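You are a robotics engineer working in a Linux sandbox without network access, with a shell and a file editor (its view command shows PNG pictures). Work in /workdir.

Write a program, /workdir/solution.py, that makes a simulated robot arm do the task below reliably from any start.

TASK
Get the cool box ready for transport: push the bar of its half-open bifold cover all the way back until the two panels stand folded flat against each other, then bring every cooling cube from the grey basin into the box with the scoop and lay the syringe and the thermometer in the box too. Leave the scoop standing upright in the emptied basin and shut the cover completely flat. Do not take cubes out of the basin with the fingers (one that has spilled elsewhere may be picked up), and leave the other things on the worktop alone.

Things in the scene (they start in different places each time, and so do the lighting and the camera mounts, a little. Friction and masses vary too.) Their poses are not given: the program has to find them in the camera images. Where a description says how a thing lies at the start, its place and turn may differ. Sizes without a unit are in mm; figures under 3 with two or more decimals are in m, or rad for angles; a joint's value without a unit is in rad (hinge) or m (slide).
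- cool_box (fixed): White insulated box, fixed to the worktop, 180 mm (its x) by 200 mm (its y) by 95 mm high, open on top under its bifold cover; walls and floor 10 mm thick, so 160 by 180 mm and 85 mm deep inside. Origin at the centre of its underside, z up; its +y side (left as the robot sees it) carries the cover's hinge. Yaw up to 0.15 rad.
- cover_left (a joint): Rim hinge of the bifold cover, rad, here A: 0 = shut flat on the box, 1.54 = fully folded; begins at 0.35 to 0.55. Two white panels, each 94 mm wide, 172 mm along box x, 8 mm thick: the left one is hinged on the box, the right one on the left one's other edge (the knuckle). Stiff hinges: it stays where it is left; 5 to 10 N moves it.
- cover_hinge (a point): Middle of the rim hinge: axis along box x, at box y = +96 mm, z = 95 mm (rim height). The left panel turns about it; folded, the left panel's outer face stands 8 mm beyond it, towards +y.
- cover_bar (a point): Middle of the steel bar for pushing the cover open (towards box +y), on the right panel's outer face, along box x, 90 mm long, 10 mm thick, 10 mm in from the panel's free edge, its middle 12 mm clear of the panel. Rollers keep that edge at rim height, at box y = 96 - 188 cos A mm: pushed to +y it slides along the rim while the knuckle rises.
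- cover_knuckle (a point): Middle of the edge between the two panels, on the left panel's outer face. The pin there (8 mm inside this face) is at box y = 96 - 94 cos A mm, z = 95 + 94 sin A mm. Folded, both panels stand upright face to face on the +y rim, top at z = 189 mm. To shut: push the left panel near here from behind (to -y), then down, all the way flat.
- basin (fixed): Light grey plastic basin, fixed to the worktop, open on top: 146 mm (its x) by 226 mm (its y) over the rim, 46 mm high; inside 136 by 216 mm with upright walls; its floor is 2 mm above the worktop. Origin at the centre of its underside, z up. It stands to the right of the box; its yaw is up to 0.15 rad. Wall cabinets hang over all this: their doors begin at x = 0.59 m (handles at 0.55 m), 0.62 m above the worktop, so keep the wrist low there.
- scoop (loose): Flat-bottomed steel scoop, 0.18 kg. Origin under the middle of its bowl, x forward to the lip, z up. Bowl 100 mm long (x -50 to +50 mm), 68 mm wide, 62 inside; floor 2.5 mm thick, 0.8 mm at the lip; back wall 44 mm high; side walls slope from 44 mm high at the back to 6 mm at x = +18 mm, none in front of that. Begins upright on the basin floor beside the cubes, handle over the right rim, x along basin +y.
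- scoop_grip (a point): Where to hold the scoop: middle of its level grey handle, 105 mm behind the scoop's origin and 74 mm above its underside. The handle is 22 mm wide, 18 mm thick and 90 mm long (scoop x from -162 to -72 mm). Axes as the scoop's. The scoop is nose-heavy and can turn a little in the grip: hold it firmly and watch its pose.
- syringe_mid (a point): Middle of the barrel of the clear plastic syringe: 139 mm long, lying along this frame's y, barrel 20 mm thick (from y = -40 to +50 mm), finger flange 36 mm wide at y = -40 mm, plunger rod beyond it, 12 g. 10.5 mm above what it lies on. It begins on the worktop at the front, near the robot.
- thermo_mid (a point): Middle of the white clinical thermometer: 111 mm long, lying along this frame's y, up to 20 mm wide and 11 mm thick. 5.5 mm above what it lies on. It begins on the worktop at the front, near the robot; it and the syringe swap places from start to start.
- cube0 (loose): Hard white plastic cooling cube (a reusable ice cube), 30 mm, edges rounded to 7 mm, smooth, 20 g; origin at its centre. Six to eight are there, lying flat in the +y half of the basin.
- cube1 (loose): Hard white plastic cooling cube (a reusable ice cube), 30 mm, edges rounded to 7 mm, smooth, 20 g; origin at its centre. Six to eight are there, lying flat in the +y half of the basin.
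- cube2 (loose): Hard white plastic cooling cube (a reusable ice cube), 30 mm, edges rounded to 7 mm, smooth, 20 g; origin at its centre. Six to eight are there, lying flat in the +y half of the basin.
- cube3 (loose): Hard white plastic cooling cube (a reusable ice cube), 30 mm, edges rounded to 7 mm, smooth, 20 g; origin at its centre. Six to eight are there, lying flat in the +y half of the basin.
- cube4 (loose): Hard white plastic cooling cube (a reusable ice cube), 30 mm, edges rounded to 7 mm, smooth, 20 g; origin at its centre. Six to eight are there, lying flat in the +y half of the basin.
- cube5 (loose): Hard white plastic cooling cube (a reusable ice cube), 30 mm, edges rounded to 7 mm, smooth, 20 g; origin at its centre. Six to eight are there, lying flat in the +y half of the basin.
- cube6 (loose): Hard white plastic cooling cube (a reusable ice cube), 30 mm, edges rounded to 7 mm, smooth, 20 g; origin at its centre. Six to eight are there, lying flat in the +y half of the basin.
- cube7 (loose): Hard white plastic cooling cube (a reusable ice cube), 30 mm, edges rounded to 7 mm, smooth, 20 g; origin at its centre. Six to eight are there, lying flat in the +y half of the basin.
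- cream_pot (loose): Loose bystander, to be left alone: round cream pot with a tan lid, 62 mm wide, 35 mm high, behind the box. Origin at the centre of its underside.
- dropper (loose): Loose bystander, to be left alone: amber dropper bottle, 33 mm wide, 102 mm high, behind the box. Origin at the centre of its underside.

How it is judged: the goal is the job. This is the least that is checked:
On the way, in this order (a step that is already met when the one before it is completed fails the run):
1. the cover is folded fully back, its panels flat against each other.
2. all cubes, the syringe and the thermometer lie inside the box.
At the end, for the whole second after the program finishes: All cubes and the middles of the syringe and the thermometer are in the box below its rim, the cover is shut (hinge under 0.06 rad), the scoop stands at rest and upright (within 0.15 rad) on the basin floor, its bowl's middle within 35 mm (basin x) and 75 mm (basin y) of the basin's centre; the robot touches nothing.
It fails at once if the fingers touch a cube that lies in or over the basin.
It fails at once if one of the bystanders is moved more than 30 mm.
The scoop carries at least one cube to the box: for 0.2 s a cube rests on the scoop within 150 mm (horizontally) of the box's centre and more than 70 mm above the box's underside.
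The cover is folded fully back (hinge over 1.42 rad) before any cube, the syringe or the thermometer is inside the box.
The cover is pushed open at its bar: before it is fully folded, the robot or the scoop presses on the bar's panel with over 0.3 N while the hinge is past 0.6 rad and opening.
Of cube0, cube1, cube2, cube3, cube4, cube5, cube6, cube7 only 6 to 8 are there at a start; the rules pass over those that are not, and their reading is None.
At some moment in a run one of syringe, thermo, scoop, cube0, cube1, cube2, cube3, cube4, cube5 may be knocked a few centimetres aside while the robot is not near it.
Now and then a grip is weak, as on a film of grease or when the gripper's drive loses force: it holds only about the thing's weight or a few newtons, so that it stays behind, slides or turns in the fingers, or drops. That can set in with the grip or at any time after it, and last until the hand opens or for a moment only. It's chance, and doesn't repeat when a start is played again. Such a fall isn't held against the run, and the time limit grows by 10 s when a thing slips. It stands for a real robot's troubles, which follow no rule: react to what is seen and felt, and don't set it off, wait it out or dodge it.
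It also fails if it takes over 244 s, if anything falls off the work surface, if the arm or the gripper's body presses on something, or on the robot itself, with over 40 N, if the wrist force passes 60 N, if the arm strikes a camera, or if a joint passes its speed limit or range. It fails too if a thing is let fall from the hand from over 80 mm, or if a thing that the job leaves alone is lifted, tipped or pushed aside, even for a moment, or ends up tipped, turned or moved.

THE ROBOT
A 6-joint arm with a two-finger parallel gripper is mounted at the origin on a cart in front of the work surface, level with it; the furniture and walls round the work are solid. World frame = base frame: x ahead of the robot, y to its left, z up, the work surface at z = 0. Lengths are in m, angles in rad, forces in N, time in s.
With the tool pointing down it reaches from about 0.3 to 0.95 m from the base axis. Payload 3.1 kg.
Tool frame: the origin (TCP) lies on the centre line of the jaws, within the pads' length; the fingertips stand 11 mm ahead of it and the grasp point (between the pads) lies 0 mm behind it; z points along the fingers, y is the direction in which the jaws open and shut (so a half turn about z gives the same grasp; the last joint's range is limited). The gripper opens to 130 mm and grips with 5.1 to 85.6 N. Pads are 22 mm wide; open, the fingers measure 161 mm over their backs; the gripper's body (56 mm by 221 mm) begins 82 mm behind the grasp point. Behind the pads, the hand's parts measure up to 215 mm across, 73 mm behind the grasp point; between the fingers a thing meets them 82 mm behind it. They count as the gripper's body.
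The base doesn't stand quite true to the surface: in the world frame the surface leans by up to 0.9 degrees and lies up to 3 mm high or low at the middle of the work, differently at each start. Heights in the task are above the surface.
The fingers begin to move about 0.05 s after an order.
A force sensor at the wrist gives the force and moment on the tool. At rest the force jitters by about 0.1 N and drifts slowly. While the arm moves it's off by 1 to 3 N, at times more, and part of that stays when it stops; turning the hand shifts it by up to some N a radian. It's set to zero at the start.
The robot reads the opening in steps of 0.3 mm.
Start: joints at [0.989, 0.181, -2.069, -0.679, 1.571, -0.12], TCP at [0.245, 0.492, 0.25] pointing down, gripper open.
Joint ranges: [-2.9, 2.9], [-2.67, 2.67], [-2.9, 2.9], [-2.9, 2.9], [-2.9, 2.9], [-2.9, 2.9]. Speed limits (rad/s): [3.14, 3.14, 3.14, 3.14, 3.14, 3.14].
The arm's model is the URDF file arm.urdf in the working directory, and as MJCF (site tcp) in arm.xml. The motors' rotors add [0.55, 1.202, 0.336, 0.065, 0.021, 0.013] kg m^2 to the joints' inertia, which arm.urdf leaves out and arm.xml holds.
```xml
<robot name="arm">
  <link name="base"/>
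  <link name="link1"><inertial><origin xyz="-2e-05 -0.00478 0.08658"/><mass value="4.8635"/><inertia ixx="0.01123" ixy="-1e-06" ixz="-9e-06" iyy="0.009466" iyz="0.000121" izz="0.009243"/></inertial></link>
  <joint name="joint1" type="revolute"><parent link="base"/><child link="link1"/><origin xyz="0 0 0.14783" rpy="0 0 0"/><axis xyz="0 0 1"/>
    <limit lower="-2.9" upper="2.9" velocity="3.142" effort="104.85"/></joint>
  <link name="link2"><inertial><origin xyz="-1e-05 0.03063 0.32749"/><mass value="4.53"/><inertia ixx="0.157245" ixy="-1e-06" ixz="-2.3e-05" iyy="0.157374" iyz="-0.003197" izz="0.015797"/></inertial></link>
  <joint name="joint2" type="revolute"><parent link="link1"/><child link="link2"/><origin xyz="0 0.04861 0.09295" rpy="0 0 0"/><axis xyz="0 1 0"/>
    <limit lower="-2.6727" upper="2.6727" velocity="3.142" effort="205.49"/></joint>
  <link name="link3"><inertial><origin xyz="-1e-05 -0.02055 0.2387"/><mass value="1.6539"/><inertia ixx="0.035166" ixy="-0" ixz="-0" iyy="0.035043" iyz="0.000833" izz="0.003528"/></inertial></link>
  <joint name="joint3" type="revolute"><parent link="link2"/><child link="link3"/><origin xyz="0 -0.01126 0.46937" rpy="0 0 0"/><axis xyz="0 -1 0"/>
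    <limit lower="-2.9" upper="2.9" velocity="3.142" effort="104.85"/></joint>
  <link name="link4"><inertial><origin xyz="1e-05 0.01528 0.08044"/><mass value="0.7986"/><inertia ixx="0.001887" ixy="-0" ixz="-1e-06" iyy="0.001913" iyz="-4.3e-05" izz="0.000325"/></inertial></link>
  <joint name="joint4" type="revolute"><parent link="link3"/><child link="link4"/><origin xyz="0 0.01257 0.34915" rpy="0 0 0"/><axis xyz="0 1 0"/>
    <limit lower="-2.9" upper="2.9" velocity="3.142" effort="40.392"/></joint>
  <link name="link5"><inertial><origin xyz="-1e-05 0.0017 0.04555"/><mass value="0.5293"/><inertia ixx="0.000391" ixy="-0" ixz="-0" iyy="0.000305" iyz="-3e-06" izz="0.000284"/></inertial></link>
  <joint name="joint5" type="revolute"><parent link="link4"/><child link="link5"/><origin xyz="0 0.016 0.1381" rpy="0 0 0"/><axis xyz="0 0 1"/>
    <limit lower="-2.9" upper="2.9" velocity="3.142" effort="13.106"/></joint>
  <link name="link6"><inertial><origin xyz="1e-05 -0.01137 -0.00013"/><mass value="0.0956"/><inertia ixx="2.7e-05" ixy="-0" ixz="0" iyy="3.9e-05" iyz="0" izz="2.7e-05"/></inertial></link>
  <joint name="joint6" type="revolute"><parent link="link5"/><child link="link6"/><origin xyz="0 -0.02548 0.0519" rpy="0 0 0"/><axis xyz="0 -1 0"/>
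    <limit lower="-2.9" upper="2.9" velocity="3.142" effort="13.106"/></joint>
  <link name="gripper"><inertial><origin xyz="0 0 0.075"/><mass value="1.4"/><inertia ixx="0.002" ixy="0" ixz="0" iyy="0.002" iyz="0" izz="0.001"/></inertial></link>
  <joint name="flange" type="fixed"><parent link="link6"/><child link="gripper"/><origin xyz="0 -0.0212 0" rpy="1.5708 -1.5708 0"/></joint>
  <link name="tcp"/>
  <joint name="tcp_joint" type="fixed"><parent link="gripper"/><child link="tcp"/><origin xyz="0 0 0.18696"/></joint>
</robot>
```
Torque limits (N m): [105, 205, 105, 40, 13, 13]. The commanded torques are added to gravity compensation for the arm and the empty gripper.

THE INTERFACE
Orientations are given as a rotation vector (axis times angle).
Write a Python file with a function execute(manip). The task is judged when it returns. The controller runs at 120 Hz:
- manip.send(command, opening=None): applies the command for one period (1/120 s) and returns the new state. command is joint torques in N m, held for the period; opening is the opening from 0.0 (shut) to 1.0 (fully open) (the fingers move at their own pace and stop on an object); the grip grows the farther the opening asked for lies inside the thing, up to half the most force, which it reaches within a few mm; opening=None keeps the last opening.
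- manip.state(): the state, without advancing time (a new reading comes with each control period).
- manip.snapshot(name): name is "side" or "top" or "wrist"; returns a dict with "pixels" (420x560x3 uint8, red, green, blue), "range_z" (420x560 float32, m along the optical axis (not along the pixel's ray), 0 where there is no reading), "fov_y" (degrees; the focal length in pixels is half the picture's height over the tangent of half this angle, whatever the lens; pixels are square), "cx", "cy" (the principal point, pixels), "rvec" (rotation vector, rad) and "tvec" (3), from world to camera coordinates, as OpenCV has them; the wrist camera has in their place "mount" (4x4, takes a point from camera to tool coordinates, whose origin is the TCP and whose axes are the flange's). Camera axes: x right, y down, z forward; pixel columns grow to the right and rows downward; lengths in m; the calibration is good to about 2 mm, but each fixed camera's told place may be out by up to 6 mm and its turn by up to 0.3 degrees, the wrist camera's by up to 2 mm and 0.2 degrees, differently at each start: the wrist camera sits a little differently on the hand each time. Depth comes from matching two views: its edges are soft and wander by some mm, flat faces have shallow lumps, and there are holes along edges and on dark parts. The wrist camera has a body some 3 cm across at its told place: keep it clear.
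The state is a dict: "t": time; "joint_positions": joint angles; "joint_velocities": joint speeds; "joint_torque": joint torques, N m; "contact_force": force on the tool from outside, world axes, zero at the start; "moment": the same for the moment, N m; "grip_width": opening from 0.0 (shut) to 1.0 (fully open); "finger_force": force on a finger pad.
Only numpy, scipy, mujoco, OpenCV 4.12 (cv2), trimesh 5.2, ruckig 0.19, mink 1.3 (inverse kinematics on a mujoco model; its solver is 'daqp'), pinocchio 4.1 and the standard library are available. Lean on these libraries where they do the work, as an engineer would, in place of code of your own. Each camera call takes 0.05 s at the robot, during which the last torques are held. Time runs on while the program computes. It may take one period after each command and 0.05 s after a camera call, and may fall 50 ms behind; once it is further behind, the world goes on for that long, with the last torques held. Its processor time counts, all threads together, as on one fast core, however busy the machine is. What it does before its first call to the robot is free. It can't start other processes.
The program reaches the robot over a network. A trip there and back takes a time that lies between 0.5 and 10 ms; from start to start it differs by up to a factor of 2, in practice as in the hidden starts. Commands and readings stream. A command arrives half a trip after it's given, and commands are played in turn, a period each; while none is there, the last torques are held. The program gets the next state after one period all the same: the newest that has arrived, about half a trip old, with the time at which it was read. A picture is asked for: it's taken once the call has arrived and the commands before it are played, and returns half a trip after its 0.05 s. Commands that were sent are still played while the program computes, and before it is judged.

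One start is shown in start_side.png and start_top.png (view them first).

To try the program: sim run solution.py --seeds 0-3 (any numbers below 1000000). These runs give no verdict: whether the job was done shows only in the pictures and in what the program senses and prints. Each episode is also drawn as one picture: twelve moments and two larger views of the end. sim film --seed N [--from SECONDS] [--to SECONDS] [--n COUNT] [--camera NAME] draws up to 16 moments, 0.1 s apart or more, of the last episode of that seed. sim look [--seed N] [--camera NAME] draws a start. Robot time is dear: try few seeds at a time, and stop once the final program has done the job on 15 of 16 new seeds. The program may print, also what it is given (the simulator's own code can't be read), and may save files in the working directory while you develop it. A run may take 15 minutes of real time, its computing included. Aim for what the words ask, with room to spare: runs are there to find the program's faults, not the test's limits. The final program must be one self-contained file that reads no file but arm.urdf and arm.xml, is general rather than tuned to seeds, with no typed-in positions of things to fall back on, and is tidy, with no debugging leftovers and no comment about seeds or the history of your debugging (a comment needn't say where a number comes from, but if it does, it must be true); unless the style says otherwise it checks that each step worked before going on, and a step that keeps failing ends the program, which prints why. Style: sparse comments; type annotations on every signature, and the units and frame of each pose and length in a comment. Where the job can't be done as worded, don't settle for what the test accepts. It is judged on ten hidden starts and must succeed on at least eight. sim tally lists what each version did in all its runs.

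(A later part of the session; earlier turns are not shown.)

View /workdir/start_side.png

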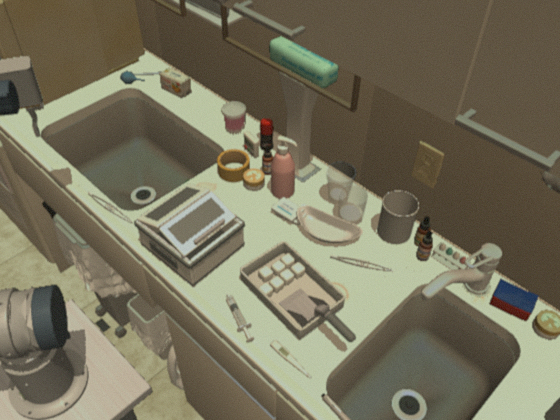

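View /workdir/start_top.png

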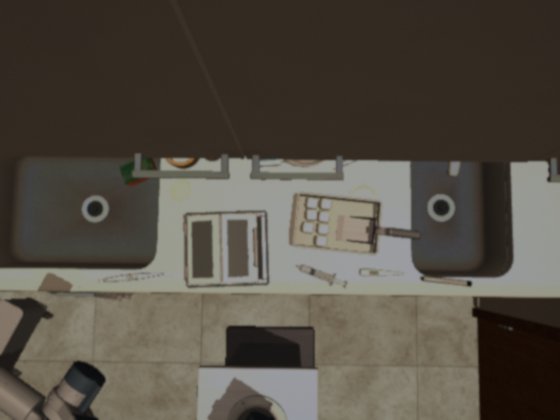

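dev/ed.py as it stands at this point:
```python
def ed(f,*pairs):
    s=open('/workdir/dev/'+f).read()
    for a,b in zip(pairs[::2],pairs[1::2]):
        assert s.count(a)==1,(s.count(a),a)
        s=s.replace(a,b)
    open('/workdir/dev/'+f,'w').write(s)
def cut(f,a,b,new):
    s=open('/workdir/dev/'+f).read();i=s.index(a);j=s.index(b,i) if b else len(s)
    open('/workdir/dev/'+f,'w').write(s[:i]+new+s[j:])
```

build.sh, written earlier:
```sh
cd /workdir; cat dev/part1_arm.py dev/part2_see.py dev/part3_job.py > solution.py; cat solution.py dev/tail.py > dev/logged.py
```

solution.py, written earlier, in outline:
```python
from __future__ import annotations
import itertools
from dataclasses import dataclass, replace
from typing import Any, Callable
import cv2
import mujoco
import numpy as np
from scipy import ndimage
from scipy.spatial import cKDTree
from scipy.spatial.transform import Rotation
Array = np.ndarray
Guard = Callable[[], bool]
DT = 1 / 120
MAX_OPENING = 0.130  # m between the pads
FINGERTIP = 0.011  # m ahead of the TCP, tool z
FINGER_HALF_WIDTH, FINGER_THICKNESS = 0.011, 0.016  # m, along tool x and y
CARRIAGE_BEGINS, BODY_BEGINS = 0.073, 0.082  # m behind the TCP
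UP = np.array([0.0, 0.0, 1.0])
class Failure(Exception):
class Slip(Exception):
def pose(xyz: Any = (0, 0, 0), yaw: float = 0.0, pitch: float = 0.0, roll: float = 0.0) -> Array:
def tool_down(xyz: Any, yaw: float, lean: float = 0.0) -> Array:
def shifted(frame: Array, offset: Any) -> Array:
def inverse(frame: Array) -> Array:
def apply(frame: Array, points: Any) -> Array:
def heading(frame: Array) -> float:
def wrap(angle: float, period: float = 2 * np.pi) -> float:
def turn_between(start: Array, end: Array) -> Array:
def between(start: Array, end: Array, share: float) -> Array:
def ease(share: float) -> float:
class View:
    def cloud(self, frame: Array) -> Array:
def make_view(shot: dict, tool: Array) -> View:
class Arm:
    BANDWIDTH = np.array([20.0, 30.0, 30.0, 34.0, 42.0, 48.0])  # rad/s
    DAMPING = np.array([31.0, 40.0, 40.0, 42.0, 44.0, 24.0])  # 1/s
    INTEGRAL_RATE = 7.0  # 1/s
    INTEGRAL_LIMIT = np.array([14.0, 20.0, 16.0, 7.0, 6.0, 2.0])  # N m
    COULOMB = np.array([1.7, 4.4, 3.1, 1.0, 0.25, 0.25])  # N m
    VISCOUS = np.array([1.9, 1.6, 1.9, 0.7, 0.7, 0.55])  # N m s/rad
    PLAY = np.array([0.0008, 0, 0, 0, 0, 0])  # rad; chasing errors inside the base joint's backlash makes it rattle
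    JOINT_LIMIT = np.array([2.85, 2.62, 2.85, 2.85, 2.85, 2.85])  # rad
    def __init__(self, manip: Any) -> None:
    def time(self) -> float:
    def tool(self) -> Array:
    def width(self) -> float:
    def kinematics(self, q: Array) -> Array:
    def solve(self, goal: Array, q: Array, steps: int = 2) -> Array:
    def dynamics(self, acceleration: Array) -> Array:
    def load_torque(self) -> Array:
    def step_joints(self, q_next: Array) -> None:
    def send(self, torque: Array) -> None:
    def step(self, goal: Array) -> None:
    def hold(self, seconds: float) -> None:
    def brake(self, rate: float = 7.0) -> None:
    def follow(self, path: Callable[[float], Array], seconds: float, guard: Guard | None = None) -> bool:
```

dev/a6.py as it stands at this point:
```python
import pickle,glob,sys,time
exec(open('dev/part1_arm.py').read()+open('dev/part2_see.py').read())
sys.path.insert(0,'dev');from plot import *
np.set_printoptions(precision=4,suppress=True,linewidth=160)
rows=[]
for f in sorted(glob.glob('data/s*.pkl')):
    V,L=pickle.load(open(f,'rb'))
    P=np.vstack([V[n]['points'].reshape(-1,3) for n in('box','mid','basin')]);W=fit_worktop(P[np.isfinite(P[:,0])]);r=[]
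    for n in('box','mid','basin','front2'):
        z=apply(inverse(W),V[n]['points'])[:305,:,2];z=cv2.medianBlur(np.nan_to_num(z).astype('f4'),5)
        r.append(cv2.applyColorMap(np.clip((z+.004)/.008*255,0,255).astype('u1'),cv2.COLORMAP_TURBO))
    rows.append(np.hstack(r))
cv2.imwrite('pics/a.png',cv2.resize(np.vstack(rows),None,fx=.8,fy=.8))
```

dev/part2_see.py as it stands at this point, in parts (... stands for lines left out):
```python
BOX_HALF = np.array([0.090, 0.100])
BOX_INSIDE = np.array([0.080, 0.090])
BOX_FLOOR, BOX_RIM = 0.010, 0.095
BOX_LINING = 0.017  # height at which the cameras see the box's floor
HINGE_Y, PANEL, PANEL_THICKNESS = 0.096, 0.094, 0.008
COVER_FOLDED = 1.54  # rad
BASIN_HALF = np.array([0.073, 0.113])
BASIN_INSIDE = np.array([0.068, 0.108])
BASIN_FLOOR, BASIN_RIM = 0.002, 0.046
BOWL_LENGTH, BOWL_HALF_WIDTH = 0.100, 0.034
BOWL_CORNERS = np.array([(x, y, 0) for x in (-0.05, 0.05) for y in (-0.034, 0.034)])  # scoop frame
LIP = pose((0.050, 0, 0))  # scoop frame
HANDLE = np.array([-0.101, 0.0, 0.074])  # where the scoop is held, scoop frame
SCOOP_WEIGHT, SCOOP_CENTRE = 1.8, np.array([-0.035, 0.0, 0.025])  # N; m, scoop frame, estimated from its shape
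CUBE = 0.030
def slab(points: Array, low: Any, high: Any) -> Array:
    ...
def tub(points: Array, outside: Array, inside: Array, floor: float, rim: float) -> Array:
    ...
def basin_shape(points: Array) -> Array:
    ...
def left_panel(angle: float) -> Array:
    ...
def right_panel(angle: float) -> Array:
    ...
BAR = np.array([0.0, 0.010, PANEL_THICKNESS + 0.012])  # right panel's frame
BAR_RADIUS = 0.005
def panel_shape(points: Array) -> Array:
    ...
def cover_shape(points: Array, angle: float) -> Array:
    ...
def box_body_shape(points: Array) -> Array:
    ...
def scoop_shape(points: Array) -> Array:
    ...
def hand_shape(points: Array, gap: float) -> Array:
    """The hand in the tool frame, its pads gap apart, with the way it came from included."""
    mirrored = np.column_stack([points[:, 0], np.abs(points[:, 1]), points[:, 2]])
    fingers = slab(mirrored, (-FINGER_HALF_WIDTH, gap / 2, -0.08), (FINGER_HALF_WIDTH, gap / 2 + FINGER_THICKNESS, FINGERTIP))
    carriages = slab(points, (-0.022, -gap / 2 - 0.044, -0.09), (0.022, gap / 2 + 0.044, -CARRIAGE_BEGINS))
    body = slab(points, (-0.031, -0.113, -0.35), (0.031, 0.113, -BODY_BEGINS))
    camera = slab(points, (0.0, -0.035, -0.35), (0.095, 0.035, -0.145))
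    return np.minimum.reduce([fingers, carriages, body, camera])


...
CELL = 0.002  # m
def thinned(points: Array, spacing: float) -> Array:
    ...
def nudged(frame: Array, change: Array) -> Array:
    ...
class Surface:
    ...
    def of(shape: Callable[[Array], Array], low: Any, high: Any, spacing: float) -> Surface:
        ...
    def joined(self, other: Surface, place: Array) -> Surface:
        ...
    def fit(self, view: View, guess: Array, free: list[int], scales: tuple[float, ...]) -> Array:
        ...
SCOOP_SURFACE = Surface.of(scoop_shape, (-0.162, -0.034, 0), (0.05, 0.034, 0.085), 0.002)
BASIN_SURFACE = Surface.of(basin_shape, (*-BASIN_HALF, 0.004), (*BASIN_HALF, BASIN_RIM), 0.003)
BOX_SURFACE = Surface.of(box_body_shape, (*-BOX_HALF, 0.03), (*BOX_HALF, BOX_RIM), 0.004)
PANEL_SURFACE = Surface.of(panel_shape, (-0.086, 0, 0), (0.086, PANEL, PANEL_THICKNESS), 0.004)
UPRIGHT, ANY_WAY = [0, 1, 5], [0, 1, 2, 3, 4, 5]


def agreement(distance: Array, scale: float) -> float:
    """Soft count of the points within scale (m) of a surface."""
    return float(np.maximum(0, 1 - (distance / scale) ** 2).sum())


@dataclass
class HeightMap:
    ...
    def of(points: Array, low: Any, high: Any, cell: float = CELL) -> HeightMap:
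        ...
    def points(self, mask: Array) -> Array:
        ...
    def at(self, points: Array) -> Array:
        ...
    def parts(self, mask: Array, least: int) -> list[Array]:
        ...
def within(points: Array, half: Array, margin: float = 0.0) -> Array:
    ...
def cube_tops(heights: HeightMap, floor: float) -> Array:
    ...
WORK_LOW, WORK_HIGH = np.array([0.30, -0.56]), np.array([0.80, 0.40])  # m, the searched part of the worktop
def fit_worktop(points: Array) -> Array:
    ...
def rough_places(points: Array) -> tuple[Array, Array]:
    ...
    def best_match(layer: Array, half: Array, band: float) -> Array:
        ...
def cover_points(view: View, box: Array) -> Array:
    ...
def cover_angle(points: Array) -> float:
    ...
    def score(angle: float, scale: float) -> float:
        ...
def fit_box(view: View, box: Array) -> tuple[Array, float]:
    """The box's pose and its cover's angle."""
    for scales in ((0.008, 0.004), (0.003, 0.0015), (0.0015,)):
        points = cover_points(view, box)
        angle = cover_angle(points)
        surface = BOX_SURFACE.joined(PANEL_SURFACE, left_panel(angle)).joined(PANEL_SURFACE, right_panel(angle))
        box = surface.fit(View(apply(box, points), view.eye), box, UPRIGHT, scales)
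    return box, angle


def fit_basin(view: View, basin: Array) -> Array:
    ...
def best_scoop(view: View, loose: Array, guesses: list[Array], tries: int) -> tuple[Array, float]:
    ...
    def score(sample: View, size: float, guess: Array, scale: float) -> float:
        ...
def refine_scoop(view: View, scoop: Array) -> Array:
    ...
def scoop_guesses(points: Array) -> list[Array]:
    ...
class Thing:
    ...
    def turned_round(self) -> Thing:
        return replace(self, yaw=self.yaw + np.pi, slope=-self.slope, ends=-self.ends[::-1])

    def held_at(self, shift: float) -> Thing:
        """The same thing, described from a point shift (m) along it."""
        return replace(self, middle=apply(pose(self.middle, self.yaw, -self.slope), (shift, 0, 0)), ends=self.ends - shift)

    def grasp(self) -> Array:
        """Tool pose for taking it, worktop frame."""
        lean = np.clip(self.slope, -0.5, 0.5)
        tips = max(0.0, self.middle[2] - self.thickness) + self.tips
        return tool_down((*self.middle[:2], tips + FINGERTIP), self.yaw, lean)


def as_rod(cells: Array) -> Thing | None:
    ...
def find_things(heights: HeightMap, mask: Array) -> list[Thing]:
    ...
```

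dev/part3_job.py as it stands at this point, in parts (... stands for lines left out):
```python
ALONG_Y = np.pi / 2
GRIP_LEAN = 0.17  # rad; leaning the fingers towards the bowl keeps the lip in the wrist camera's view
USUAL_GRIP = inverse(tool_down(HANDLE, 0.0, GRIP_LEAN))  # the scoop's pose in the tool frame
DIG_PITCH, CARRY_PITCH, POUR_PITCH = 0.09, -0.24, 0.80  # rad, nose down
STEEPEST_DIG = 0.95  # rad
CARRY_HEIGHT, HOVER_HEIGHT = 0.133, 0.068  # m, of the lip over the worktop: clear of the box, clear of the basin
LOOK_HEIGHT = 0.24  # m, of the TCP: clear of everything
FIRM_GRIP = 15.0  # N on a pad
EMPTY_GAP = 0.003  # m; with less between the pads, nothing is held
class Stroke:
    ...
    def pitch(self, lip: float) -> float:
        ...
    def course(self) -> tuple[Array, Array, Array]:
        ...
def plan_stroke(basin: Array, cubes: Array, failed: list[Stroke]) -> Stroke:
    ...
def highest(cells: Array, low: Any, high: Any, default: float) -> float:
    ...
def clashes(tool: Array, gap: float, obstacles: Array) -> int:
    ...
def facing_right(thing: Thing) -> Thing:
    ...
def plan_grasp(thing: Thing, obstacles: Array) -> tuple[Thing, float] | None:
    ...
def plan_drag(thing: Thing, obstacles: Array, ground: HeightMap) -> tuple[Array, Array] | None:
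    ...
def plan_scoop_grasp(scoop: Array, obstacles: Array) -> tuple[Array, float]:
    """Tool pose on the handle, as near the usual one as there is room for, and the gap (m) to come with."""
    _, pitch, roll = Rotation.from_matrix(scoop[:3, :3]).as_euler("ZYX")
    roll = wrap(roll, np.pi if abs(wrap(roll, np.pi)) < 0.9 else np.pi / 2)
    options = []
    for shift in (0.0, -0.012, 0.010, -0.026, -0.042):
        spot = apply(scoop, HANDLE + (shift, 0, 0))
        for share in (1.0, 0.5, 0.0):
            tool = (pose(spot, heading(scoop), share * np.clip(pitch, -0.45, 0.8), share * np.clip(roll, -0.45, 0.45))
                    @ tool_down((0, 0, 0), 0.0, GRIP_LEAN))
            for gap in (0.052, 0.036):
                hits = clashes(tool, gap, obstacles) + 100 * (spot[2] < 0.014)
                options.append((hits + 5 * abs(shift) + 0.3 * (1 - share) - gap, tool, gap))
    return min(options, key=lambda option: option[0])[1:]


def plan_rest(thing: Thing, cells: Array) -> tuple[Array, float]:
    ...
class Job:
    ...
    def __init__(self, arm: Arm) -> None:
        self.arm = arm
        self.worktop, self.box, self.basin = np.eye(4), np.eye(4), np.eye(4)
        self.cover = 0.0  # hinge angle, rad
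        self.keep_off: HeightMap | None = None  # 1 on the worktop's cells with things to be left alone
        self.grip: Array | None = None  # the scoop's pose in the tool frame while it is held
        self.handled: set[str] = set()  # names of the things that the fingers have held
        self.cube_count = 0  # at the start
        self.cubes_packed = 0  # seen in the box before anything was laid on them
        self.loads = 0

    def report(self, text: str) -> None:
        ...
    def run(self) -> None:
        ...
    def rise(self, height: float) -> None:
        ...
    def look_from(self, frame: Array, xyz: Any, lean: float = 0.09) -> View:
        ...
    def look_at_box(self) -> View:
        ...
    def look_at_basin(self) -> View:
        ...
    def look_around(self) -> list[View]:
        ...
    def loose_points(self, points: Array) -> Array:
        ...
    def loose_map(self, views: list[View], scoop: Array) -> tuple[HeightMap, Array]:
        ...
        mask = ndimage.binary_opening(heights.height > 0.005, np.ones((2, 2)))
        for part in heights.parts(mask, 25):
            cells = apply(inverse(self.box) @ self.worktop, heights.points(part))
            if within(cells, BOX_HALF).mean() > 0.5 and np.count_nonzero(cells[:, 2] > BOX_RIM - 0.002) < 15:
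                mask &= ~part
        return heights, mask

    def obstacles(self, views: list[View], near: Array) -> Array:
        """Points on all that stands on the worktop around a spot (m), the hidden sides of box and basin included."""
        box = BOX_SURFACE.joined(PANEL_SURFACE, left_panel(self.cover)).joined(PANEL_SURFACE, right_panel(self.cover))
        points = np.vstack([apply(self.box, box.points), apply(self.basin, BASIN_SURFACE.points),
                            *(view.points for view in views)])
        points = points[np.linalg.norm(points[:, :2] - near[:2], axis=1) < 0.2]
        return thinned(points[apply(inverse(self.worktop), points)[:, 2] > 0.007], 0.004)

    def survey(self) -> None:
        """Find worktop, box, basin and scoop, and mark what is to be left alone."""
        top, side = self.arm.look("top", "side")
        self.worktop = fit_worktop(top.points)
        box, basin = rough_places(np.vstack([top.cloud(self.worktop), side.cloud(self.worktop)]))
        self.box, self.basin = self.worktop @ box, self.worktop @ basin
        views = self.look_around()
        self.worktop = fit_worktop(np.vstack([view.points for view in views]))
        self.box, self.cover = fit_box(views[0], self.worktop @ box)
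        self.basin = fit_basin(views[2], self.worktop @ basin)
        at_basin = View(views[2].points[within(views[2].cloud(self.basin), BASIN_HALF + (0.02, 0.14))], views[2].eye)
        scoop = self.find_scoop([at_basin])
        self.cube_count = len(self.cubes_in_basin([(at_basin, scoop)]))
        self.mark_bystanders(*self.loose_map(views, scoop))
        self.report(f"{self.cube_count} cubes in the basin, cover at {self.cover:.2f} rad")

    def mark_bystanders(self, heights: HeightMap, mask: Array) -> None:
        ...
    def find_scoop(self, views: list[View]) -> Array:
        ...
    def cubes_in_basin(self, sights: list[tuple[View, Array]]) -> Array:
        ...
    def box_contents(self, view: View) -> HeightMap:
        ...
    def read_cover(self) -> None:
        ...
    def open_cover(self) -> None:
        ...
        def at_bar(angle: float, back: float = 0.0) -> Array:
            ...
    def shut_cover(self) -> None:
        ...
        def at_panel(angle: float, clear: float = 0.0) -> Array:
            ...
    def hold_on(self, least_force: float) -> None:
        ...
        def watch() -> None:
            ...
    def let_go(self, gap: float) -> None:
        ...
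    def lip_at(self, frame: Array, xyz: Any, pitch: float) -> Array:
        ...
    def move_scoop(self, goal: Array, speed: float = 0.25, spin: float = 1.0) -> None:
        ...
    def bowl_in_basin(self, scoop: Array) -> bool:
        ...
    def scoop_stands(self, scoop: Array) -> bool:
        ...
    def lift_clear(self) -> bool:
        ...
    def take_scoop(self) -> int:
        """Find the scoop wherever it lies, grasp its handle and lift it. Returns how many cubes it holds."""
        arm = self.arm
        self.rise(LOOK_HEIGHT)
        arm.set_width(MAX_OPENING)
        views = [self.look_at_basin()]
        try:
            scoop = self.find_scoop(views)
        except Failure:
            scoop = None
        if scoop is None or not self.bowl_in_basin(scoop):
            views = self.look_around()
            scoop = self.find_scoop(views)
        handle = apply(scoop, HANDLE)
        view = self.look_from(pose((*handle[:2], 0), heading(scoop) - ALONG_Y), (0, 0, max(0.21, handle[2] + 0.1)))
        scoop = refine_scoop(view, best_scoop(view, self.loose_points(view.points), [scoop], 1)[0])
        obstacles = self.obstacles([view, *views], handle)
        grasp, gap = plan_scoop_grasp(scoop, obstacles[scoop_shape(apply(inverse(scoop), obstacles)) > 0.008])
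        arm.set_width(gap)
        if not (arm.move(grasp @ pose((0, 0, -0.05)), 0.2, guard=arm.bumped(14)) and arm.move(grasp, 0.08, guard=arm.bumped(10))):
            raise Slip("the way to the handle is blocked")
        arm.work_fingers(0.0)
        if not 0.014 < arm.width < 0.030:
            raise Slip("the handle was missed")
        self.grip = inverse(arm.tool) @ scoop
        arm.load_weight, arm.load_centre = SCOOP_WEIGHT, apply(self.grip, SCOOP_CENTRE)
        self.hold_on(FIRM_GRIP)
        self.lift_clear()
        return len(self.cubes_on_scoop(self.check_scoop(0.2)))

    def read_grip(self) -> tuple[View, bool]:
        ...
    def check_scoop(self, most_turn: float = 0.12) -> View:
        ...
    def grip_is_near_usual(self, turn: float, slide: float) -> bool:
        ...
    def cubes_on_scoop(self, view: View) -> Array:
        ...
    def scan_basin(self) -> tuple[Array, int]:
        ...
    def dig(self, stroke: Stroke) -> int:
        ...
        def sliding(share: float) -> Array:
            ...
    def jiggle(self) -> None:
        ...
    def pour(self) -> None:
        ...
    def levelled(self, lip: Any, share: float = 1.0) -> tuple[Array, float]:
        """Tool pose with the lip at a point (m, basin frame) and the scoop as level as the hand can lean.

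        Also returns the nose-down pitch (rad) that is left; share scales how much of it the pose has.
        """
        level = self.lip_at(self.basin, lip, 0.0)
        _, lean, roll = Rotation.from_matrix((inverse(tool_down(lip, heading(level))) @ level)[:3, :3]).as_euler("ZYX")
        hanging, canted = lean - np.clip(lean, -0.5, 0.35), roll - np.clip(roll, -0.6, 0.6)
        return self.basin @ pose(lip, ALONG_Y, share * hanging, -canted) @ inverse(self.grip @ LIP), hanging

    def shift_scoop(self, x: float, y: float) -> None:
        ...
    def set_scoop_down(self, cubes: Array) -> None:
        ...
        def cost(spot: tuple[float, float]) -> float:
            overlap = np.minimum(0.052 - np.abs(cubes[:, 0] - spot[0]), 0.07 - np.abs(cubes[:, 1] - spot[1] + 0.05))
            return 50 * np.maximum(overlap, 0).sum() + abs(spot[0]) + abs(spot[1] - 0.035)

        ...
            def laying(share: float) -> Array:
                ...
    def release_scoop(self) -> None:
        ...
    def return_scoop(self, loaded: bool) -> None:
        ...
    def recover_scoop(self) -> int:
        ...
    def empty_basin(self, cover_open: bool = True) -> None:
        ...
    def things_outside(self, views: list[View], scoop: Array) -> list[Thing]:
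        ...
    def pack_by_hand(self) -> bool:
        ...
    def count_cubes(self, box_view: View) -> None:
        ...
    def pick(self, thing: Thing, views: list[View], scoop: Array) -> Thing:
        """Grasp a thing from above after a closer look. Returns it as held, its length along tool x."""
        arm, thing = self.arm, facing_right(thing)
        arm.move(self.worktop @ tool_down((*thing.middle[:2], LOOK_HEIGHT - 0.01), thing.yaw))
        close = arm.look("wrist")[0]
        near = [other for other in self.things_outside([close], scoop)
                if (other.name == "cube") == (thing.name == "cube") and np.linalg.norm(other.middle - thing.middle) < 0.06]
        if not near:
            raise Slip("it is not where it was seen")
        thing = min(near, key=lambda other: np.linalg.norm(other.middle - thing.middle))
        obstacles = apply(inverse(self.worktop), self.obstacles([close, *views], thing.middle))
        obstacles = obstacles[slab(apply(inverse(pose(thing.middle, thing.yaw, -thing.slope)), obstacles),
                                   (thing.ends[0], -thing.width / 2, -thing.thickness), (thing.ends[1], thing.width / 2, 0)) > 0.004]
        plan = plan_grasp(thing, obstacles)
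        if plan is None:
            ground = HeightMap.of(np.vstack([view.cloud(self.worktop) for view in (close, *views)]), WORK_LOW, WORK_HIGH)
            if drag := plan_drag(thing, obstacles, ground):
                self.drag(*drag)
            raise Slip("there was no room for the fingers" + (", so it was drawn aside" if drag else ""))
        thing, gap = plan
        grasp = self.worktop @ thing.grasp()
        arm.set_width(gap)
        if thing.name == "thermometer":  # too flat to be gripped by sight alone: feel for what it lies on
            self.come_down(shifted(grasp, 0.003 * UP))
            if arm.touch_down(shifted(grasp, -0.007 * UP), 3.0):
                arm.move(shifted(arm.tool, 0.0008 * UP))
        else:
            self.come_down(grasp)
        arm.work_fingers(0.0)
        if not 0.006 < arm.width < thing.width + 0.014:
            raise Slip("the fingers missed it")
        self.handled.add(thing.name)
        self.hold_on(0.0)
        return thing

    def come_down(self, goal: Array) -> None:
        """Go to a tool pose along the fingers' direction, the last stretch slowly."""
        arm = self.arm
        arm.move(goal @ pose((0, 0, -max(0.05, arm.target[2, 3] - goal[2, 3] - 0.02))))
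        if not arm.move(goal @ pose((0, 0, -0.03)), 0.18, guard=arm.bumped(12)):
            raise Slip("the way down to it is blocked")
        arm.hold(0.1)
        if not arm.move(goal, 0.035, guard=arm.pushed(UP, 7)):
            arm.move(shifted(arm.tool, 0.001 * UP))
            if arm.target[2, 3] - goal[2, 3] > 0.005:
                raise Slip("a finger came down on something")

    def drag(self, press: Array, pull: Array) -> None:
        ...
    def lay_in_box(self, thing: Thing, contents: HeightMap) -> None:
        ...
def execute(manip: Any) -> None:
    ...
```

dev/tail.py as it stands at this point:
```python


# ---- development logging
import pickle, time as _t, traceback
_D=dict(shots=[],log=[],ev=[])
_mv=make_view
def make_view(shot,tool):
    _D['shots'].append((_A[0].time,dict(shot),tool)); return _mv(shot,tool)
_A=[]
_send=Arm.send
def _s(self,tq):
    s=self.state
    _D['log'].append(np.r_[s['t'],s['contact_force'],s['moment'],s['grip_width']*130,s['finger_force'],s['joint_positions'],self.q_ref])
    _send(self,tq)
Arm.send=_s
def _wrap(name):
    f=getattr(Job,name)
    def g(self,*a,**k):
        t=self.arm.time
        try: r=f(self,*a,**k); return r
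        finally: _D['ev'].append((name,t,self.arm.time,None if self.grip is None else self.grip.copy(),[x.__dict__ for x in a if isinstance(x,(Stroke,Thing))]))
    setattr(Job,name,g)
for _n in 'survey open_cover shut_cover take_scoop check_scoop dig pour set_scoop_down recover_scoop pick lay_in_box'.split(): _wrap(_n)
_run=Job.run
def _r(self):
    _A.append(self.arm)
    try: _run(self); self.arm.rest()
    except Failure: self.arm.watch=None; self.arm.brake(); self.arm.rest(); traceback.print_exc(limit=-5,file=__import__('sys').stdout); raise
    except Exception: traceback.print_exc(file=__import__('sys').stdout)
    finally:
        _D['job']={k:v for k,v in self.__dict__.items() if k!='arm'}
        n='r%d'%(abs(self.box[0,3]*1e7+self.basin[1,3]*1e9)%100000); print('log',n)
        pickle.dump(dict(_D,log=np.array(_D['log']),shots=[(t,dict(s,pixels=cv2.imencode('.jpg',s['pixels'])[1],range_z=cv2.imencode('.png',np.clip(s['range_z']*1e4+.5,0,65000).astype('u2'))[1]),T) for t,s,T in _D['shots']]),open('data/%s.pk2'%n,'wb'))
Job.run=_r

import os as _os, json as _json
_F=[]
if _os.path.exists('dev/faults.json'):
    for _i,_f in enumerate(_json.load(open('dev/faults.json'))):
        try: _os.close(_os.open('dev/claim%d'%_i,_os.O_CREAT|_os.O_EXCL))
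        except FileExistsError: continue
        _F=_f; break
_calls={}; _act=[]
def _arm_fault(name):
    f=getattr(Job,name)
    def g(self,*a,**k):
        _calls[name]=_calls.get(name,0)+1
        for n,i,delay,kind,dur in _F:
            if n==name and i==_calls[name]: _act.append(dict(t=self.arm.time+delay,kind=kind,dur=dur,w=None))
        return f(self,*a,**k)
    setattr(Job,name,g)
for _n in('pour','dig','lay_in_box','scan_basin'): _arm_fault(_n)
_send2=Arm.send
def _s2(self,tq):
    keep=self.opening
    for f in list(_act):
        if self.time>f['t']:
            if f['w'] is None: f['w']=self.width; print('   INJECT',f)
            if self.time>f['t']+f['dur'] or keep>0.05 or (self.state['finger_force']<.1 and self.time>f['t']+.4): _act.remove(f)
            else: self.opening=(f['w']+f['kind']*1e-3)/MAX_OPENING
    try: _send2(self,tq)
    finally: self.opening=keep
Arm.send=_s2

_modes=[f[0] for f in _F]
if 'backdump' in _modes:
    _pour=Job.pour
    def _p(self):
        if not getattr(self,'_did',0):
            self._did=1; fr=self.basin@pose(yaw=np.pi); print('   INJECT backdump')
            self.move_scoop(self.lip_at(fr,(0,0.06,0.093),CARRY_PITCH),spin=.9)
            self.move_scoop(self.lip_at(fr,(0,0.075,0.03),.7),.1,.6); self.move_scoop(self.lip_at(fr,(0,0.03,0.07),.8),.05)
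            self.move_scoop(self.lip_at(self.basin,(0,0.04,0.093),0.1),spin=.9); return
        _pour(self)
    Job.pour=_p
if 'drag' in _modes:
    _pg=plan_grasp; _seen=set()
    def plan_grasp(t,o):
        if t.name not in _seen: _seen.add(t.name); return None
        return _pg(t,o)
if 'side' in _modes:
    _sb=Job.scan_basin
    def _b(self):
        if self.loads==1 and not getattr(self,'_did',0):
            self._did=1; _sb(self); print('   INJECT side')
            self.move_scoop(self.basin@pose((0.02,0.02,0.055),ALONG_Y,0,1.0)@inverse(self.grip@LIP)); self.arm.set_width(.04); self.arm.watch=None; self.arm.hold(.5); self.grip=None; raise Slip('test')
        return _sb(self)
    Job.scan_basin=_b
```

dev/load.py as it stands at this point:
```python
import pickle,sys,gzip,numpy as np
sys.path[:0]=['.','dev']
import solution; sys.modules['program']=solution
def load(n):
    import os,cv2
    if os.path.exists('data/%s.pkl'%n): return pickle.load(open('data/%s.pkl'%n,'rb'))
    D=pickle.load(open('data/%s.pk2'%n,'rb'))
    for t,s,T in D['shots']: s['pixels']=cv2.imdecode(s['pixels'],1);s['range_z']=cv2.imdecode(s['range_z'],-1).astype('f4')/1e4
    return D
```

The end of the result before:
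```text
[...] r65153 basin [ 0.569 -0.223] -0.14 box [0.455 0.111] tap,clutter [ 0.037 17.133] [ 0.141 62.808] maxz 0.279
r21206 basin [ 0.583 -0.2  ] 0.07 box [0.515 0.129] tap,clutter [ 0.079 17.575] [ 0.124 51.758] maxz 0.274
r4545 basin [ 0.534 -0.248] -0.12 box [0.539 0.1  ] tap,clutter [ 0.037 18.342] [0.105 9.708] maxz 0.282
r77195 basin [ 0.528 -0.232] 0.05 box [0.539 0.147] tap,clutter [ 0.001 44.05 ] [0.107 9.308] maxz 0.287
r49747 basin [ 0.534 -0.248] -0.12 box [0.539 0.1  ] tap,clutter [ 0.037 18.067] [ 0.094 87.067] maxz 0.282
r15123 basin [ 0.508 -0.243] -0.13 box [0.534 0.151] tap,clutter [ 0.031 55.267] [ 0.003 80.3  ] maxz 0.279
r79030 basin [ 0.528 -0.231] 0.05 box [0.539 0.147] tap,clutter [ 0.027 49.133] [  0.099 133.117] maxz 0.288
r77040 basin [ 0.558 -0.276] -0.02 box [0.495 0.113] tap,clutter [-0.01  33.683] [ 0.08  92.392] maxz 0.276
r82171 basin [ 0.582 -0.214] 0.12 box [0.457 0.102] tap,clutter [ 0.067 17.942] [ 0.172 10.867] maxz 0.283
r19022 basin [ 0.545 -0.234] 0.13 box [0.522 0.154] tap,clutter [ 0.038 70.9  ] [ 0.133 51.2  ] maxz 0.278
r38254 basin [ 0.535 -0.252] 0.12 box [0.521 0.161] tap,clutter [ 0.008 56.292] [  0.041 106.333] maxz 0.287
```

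```bash
cd /workdir/dev; python - <<'E'
from ed import *
ed('part2_see.py','''    """The hand in the tool frame, its pads gap apart, with the way it came from included."""
    mirrored = np.column_stack([points[:, 0], np.abs(points[:, 1]), points[:, 2]])
    fingers = slab(mirrored, (-FINGER_HALF_WIDTH, gap / 2, -0.08), (FINGER_HALF_WIDTH, gap / 2 + FINGER_THICKNESS, FINGERTIP))
''','''    """The room the hand takes (tool frame) to come with its pads gap (m) apart and shut them."""
    reach = gap / 2 + FINGER_THICKNESS
    fingers = slab(points, (-FINGER_HALF_WIDTH, -reach, -0.08), (FINGER_HALF_WIDTH, reach, FINGERTIP))
''','''    def grasp(self)''','''    def shape(self, points: Array) -> Array:
        """Distance (m) of points in the worktop's frame from the block it fills."""
        return slab(apply(inverse(pose(self.middle, self.yaw, -self.slope)), points),
                    (self.ends[0], -self.width / 2, -self.thickness), (self.ends[1], self.width / 2, 0))

    def grasp(self)''')
f='part3_job.py'
cut(f,'    def obstacles','    def survey','''    def obstacles(self, views: list[View], near: Array, own: Callable[[Array], Array]) -> Array:
        """Points on all that stands around a spot (m), hidden sides of box and basin included, but for own(points)."""
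        seen = np.vstack([view.points for view in views])
        seen = thinned(seen[np.linalg.norm(seen[:, :2] - near[:2], axis=1) < 0.2], 0.004)
        points = np.vstack([seen[~own(seen)], self.fixtures, apply(self.box, box_surface(self.cover).points),
                            apply(self.basin, BASIN_SURFACE.points)])
        points = points[np.linalg.norm(points[:, :2] - near[:2], axis=1) < 0.2]
        return thinned(points[apply(inverse(self.worktop), points)[:, 2] > 0.007], 0.004)

''')
ed('part2_see.py','''        surface = BOX_SURFACE.joined(PANEL_SURFACE, left_panel(angle)).joined(PANEL_SURFACE, right_panel(angle))
        box = surface.fit(''','''        box = box_surface(angle).fit(''','''def agreement(''','''def box_surface(angle: float) -> Surface:
    return BOX_SURFACE.joined(PANEL_SURFACE, left_panel(angle)).joined(PANEL_SURFACE, right_panel(angle))


def agreement(''')
ed(f,'''        self.grip: Array | None''','''        self.fixtures = np.zeros((0, 3))  # points on tall things beside the work, such as the tap
        self.grip: Array | None''',
'''        self.mark_bystanders(*''','''        tall = side.points[(side.points[:, 2] > 0.11) & (side.points[:, 2] < 0.25)]
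        self.fixtures = tall[within(apply(inverse(self.basin), tall), BASIN_HALF, 0.2)
                             & ~within(apply(inverse(self.box), tall), BOX_HALF, 0.05)]
        self.mark_bystanders(*''',
'''        obstacles = self.obstacles([view, *views], handle)
        grasp, gap = plan_scoop_grasp(scoop, obstacles[scoop_shape(apply(inverse(scoop), obstacles)) > 0.008])
''','''        obstacles = self.obstacles([view, *views], handle, lambda seen: scoop_shape(apply(inverse(scoop), seen)) < 0.008)
        grasp, gap = plan_scoop_grasp(scoop, obstacles)
''','''        obstacles = apply(inverse(self.worktop), self.obstacles([close, *views], thing.middle))
        obstacles = obstacles[slab(apply(inverse(pose(thing.middle, thing.yaw, -thing.slope)), obstacles),
                                   (thing.ends[0], -thing.width / 2, -thing.thickness), (thing.ends[1], thing.width / 2, 0)) > 0.004]
''','''        to_worktop = inverse(self.worktop)
        obstacles = apply(to_worktop, self.obstacles([close, *views], thing.middle,
                                                     lambda seen: thing.shape(apply(to_worktop, seen)) < 0.007))
''','''        for share in (1.0, 0.5, 0.0):
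''','''        for share, lean in itertools.product((1.0, 0.5, 0.0), (GRIP_LEAN, 0.03)):
''','''tool_down((0, 0, 0), 0.0, GRIP_LEAN))
            for gap''','''tool_down((0, 0, 0), 0.0, lean))
            for gap''','+ 0.3 * (1 - share) - gap','+ 0.3 * (1 - share) - 0.6 * lean - gap',
'np.clip(lean, -0.5, 0.35), roll - np.clip(roll, -0.6, 0.6)','np.clip(lean, -0.5, 0.26), roll - np.clip(roll, -0.5, 0.5)',
'''            return 50 * np.maximum(overlap, 0).sum() + abs(spot[0]) + abs(spot[1] - 0.035)
''','''            tool = self.basin @ pose((*spot, BASIN_FLOOR), ALONG_Y) @ inverse(LIP) @ tool_down(HANDLE, 0.0, 0.3)
            cramped = np.count_nonzero(hand_shape(apply(inverse(tool), self.fixtures), 0.04) < 0.005) > 3
            return 50 * np.maximum(overlap, 0).sum() + cramped + abs(spot[0]) + abs(spot[1] - 0.04)
''','''            raise Slip("the fingers missed it")
''','''            raise Slip("the fingers missed it")
        if stuck() or not arm.move(shifted(arm.target, 0.012 * UP), 0.05, guard=stuck):
            raise Slip("it is caught on something")
''','''        arm.work_fingers(0.0)
        if not 0.006''','''        stuck = arm.bumped(14)
        arm.work_fingers(0.0)
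        if not 0.006''','''        if not 0.006 < arm.width < thing.width + 0.014:''','''        if not 0.006 < arm.width < thing.width + 0.012:''',
'''                arm.move(shifted(arm.tool, 0.0008 * UP))
''','''                arm.move(shifted(arm.target, (arm.tool[2, 3] + 0.0008 - arm.target[2, 3]) * UP))
''','''            arm.move(shifted(arm.tool, 0.001 * UP))
''','''            arm.move(shifted(arm.target, (arm.tool[2, 3] + 0.001 - arm.target[2, 3]) * UP))
''')
ed('tail.py','ALONG_Y,0,1.0)','ALONG_Y,0,-0.95)','pose((0.02,0.02,0.055)','pose((-0.01,0.02,0.05)')
E
cd ..; cat > dev/faults.json <<'E'
[[["side",0,0,0,0]],
 [["pour",1,1.7,2,0.35],["lay_in_box",2,0.75,3,0.3]],
 [["lay_in_box",1,1.0,3,0.3],["lay_in_box",3,1.15,3,0.3]]]
E
rm -f dev/claim* data/*.pkl; sh dev/build.sh; python -c "import solution" && time sim run dev/logged.py --seeds 13,14,15,10
```

```text
seed 13: ran (112.67 s, 3.02 s of it while the program computed)
  peaks (forces smoothed over 0.04 s; joint_speed as a share of its limit): {'wrist_N': 18.12, 'joint_speed': 0.65}
  printed:
       4.8 s  6 cubes in the basin, cover at 0.38 rad
      13.2 s  cover pushed back to 1.55 rad
      27.4 s  scooped 3 of 6 cubes
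       INJECT side
      36.5 s  scoop: test
      51.9 s  scooped 3 of 3 cubes
      67.0 s  6 of 6 cubes seen in the box
      80.0 s  thermometer laid in the box
      93.6 s  syringe laid in the box
     109.0 s  cover pushed shut to 0.01 rad
    Traceback (most recent call last):
      File "/workdir/dev/logged.py", line 1607, in _r
        try: _run(self); self.arm.rest()
             ~~~~^^^^^^
      File "/workdir/dev/logged.py", line 955, in run
        if self.scoop_stands(self.find_scoop([self.look_at_basin()])):
                             ~~~~~~~~~~~~~~~^^^^^^^^^^^^^^^^^^^^^^^^
      File "/workdir/dev/logged.py", line 1059, in find_scoop
        raise Failure("the scoop cannot be found")
    program.Failure: the scoop cannot be found
    log r82171
     110.9 s  giving up: the scoop cannot be found
seed 14: ran (97.72 s, 2.42 s of it while the program computed)
  peaks (forces smoothed over 0.04 s; joint_speed as a share of its limit): {'wrist_N': 15.79, 'joint_speed': 0.66}
  printed:
       4.7 s  7 cubes in the basin, cover at 0.48 rad
      13.0 s  cover pushed back to 1.54 rad
      27.1 s  scooped 4 of 7 cubes
      40.8 s  scooped 3 of 3 cubes
      55.1 s  7 of 7 cubes seen in the box
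       INJECT {'t': 63.35, 'kind': 3, 'dur': 0.3, 'w': 0.017433041877588592}
      63.8 s  thermometer: it dropped from the fingers
      79.4 s  syringe laid in the box
      94.3 s  cover pushed shut to 0.01 rad
    log r79062
      96.0 s  done
seed 15: ran (112.75 s, 2.82 s of it while the program computed)
  peaks (forces smoothed over 0.04 s; joint_speed as a share of its limit): {'wrist_N': 16.06, 'joint_speed': 0.65}
  printed:
       4.9 s  7 cubes in the basin, cover at 0.47 rad
      13.3 s  cover pushed back to 1.55 rad
      27.5 s  scooped 4 of 7 cubes
      41.5 s  scooped 3 of 3 cubes
      56.0 s  7 of 7 cubes seen in the box
      67.6 s  thermometer laid in the box
      76.9 s  syringe: it dropped from the fingers
      94.8 s  syringe laid in the box
     109.1 s  cover pushed shut to 0.01 rad
    log r53772
     111.0 s  done
seed 10: ran (109.52 s, 3.56 s of it while the program computed)
  peaks (forces smoothed over 0.04 s; joint_speed as a share of its limit): {'wrist_N': 16.35, 'joint_speed': 0.69}
  printed:
       4.9 s  7 cubes in the basin, cover at 0.46 rad
      13.7 s  cover pushed back to 1.54 rad
      28.0 s  scooped 4 of 7 cubes
       INJECT {'t': 29.724999999999998, 'kind': 2, 'dur': 0.35, 'w': 0.021650713299585827}
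      29.8 s  scoop: the grip gave way
      30.3 s  scoop: it dropped from the fingers
      52.5 s  scooped 3 of 3 cubes
      68.5 s  7 of 7 cubes seen in the box
      79.9 s  thermometer laid in the box
       INJECT {'t': 89.5417, 'kind': 3, 'dur': 0.3, 'w': 0.01827657616198804}
      90.0 s  syringe: it dropped from the fingers
     105.7 s  cover pushed shut to 0.01 rad
    log r71913
     107.8 s  done
seed 10 drawn, picture: /workdir/pics/film_24_10.png
seed 13 drawn, picture: /workdir/pics/film_24_13.png
seed 14 drawn, picture: /workdir/pics/film_24_14.png
seed 15 drawn, picture: /workdir/pics/film_24_15.png
4 run

real	4m44.153s
user	0m0.043s
sys	0m0.000s
```

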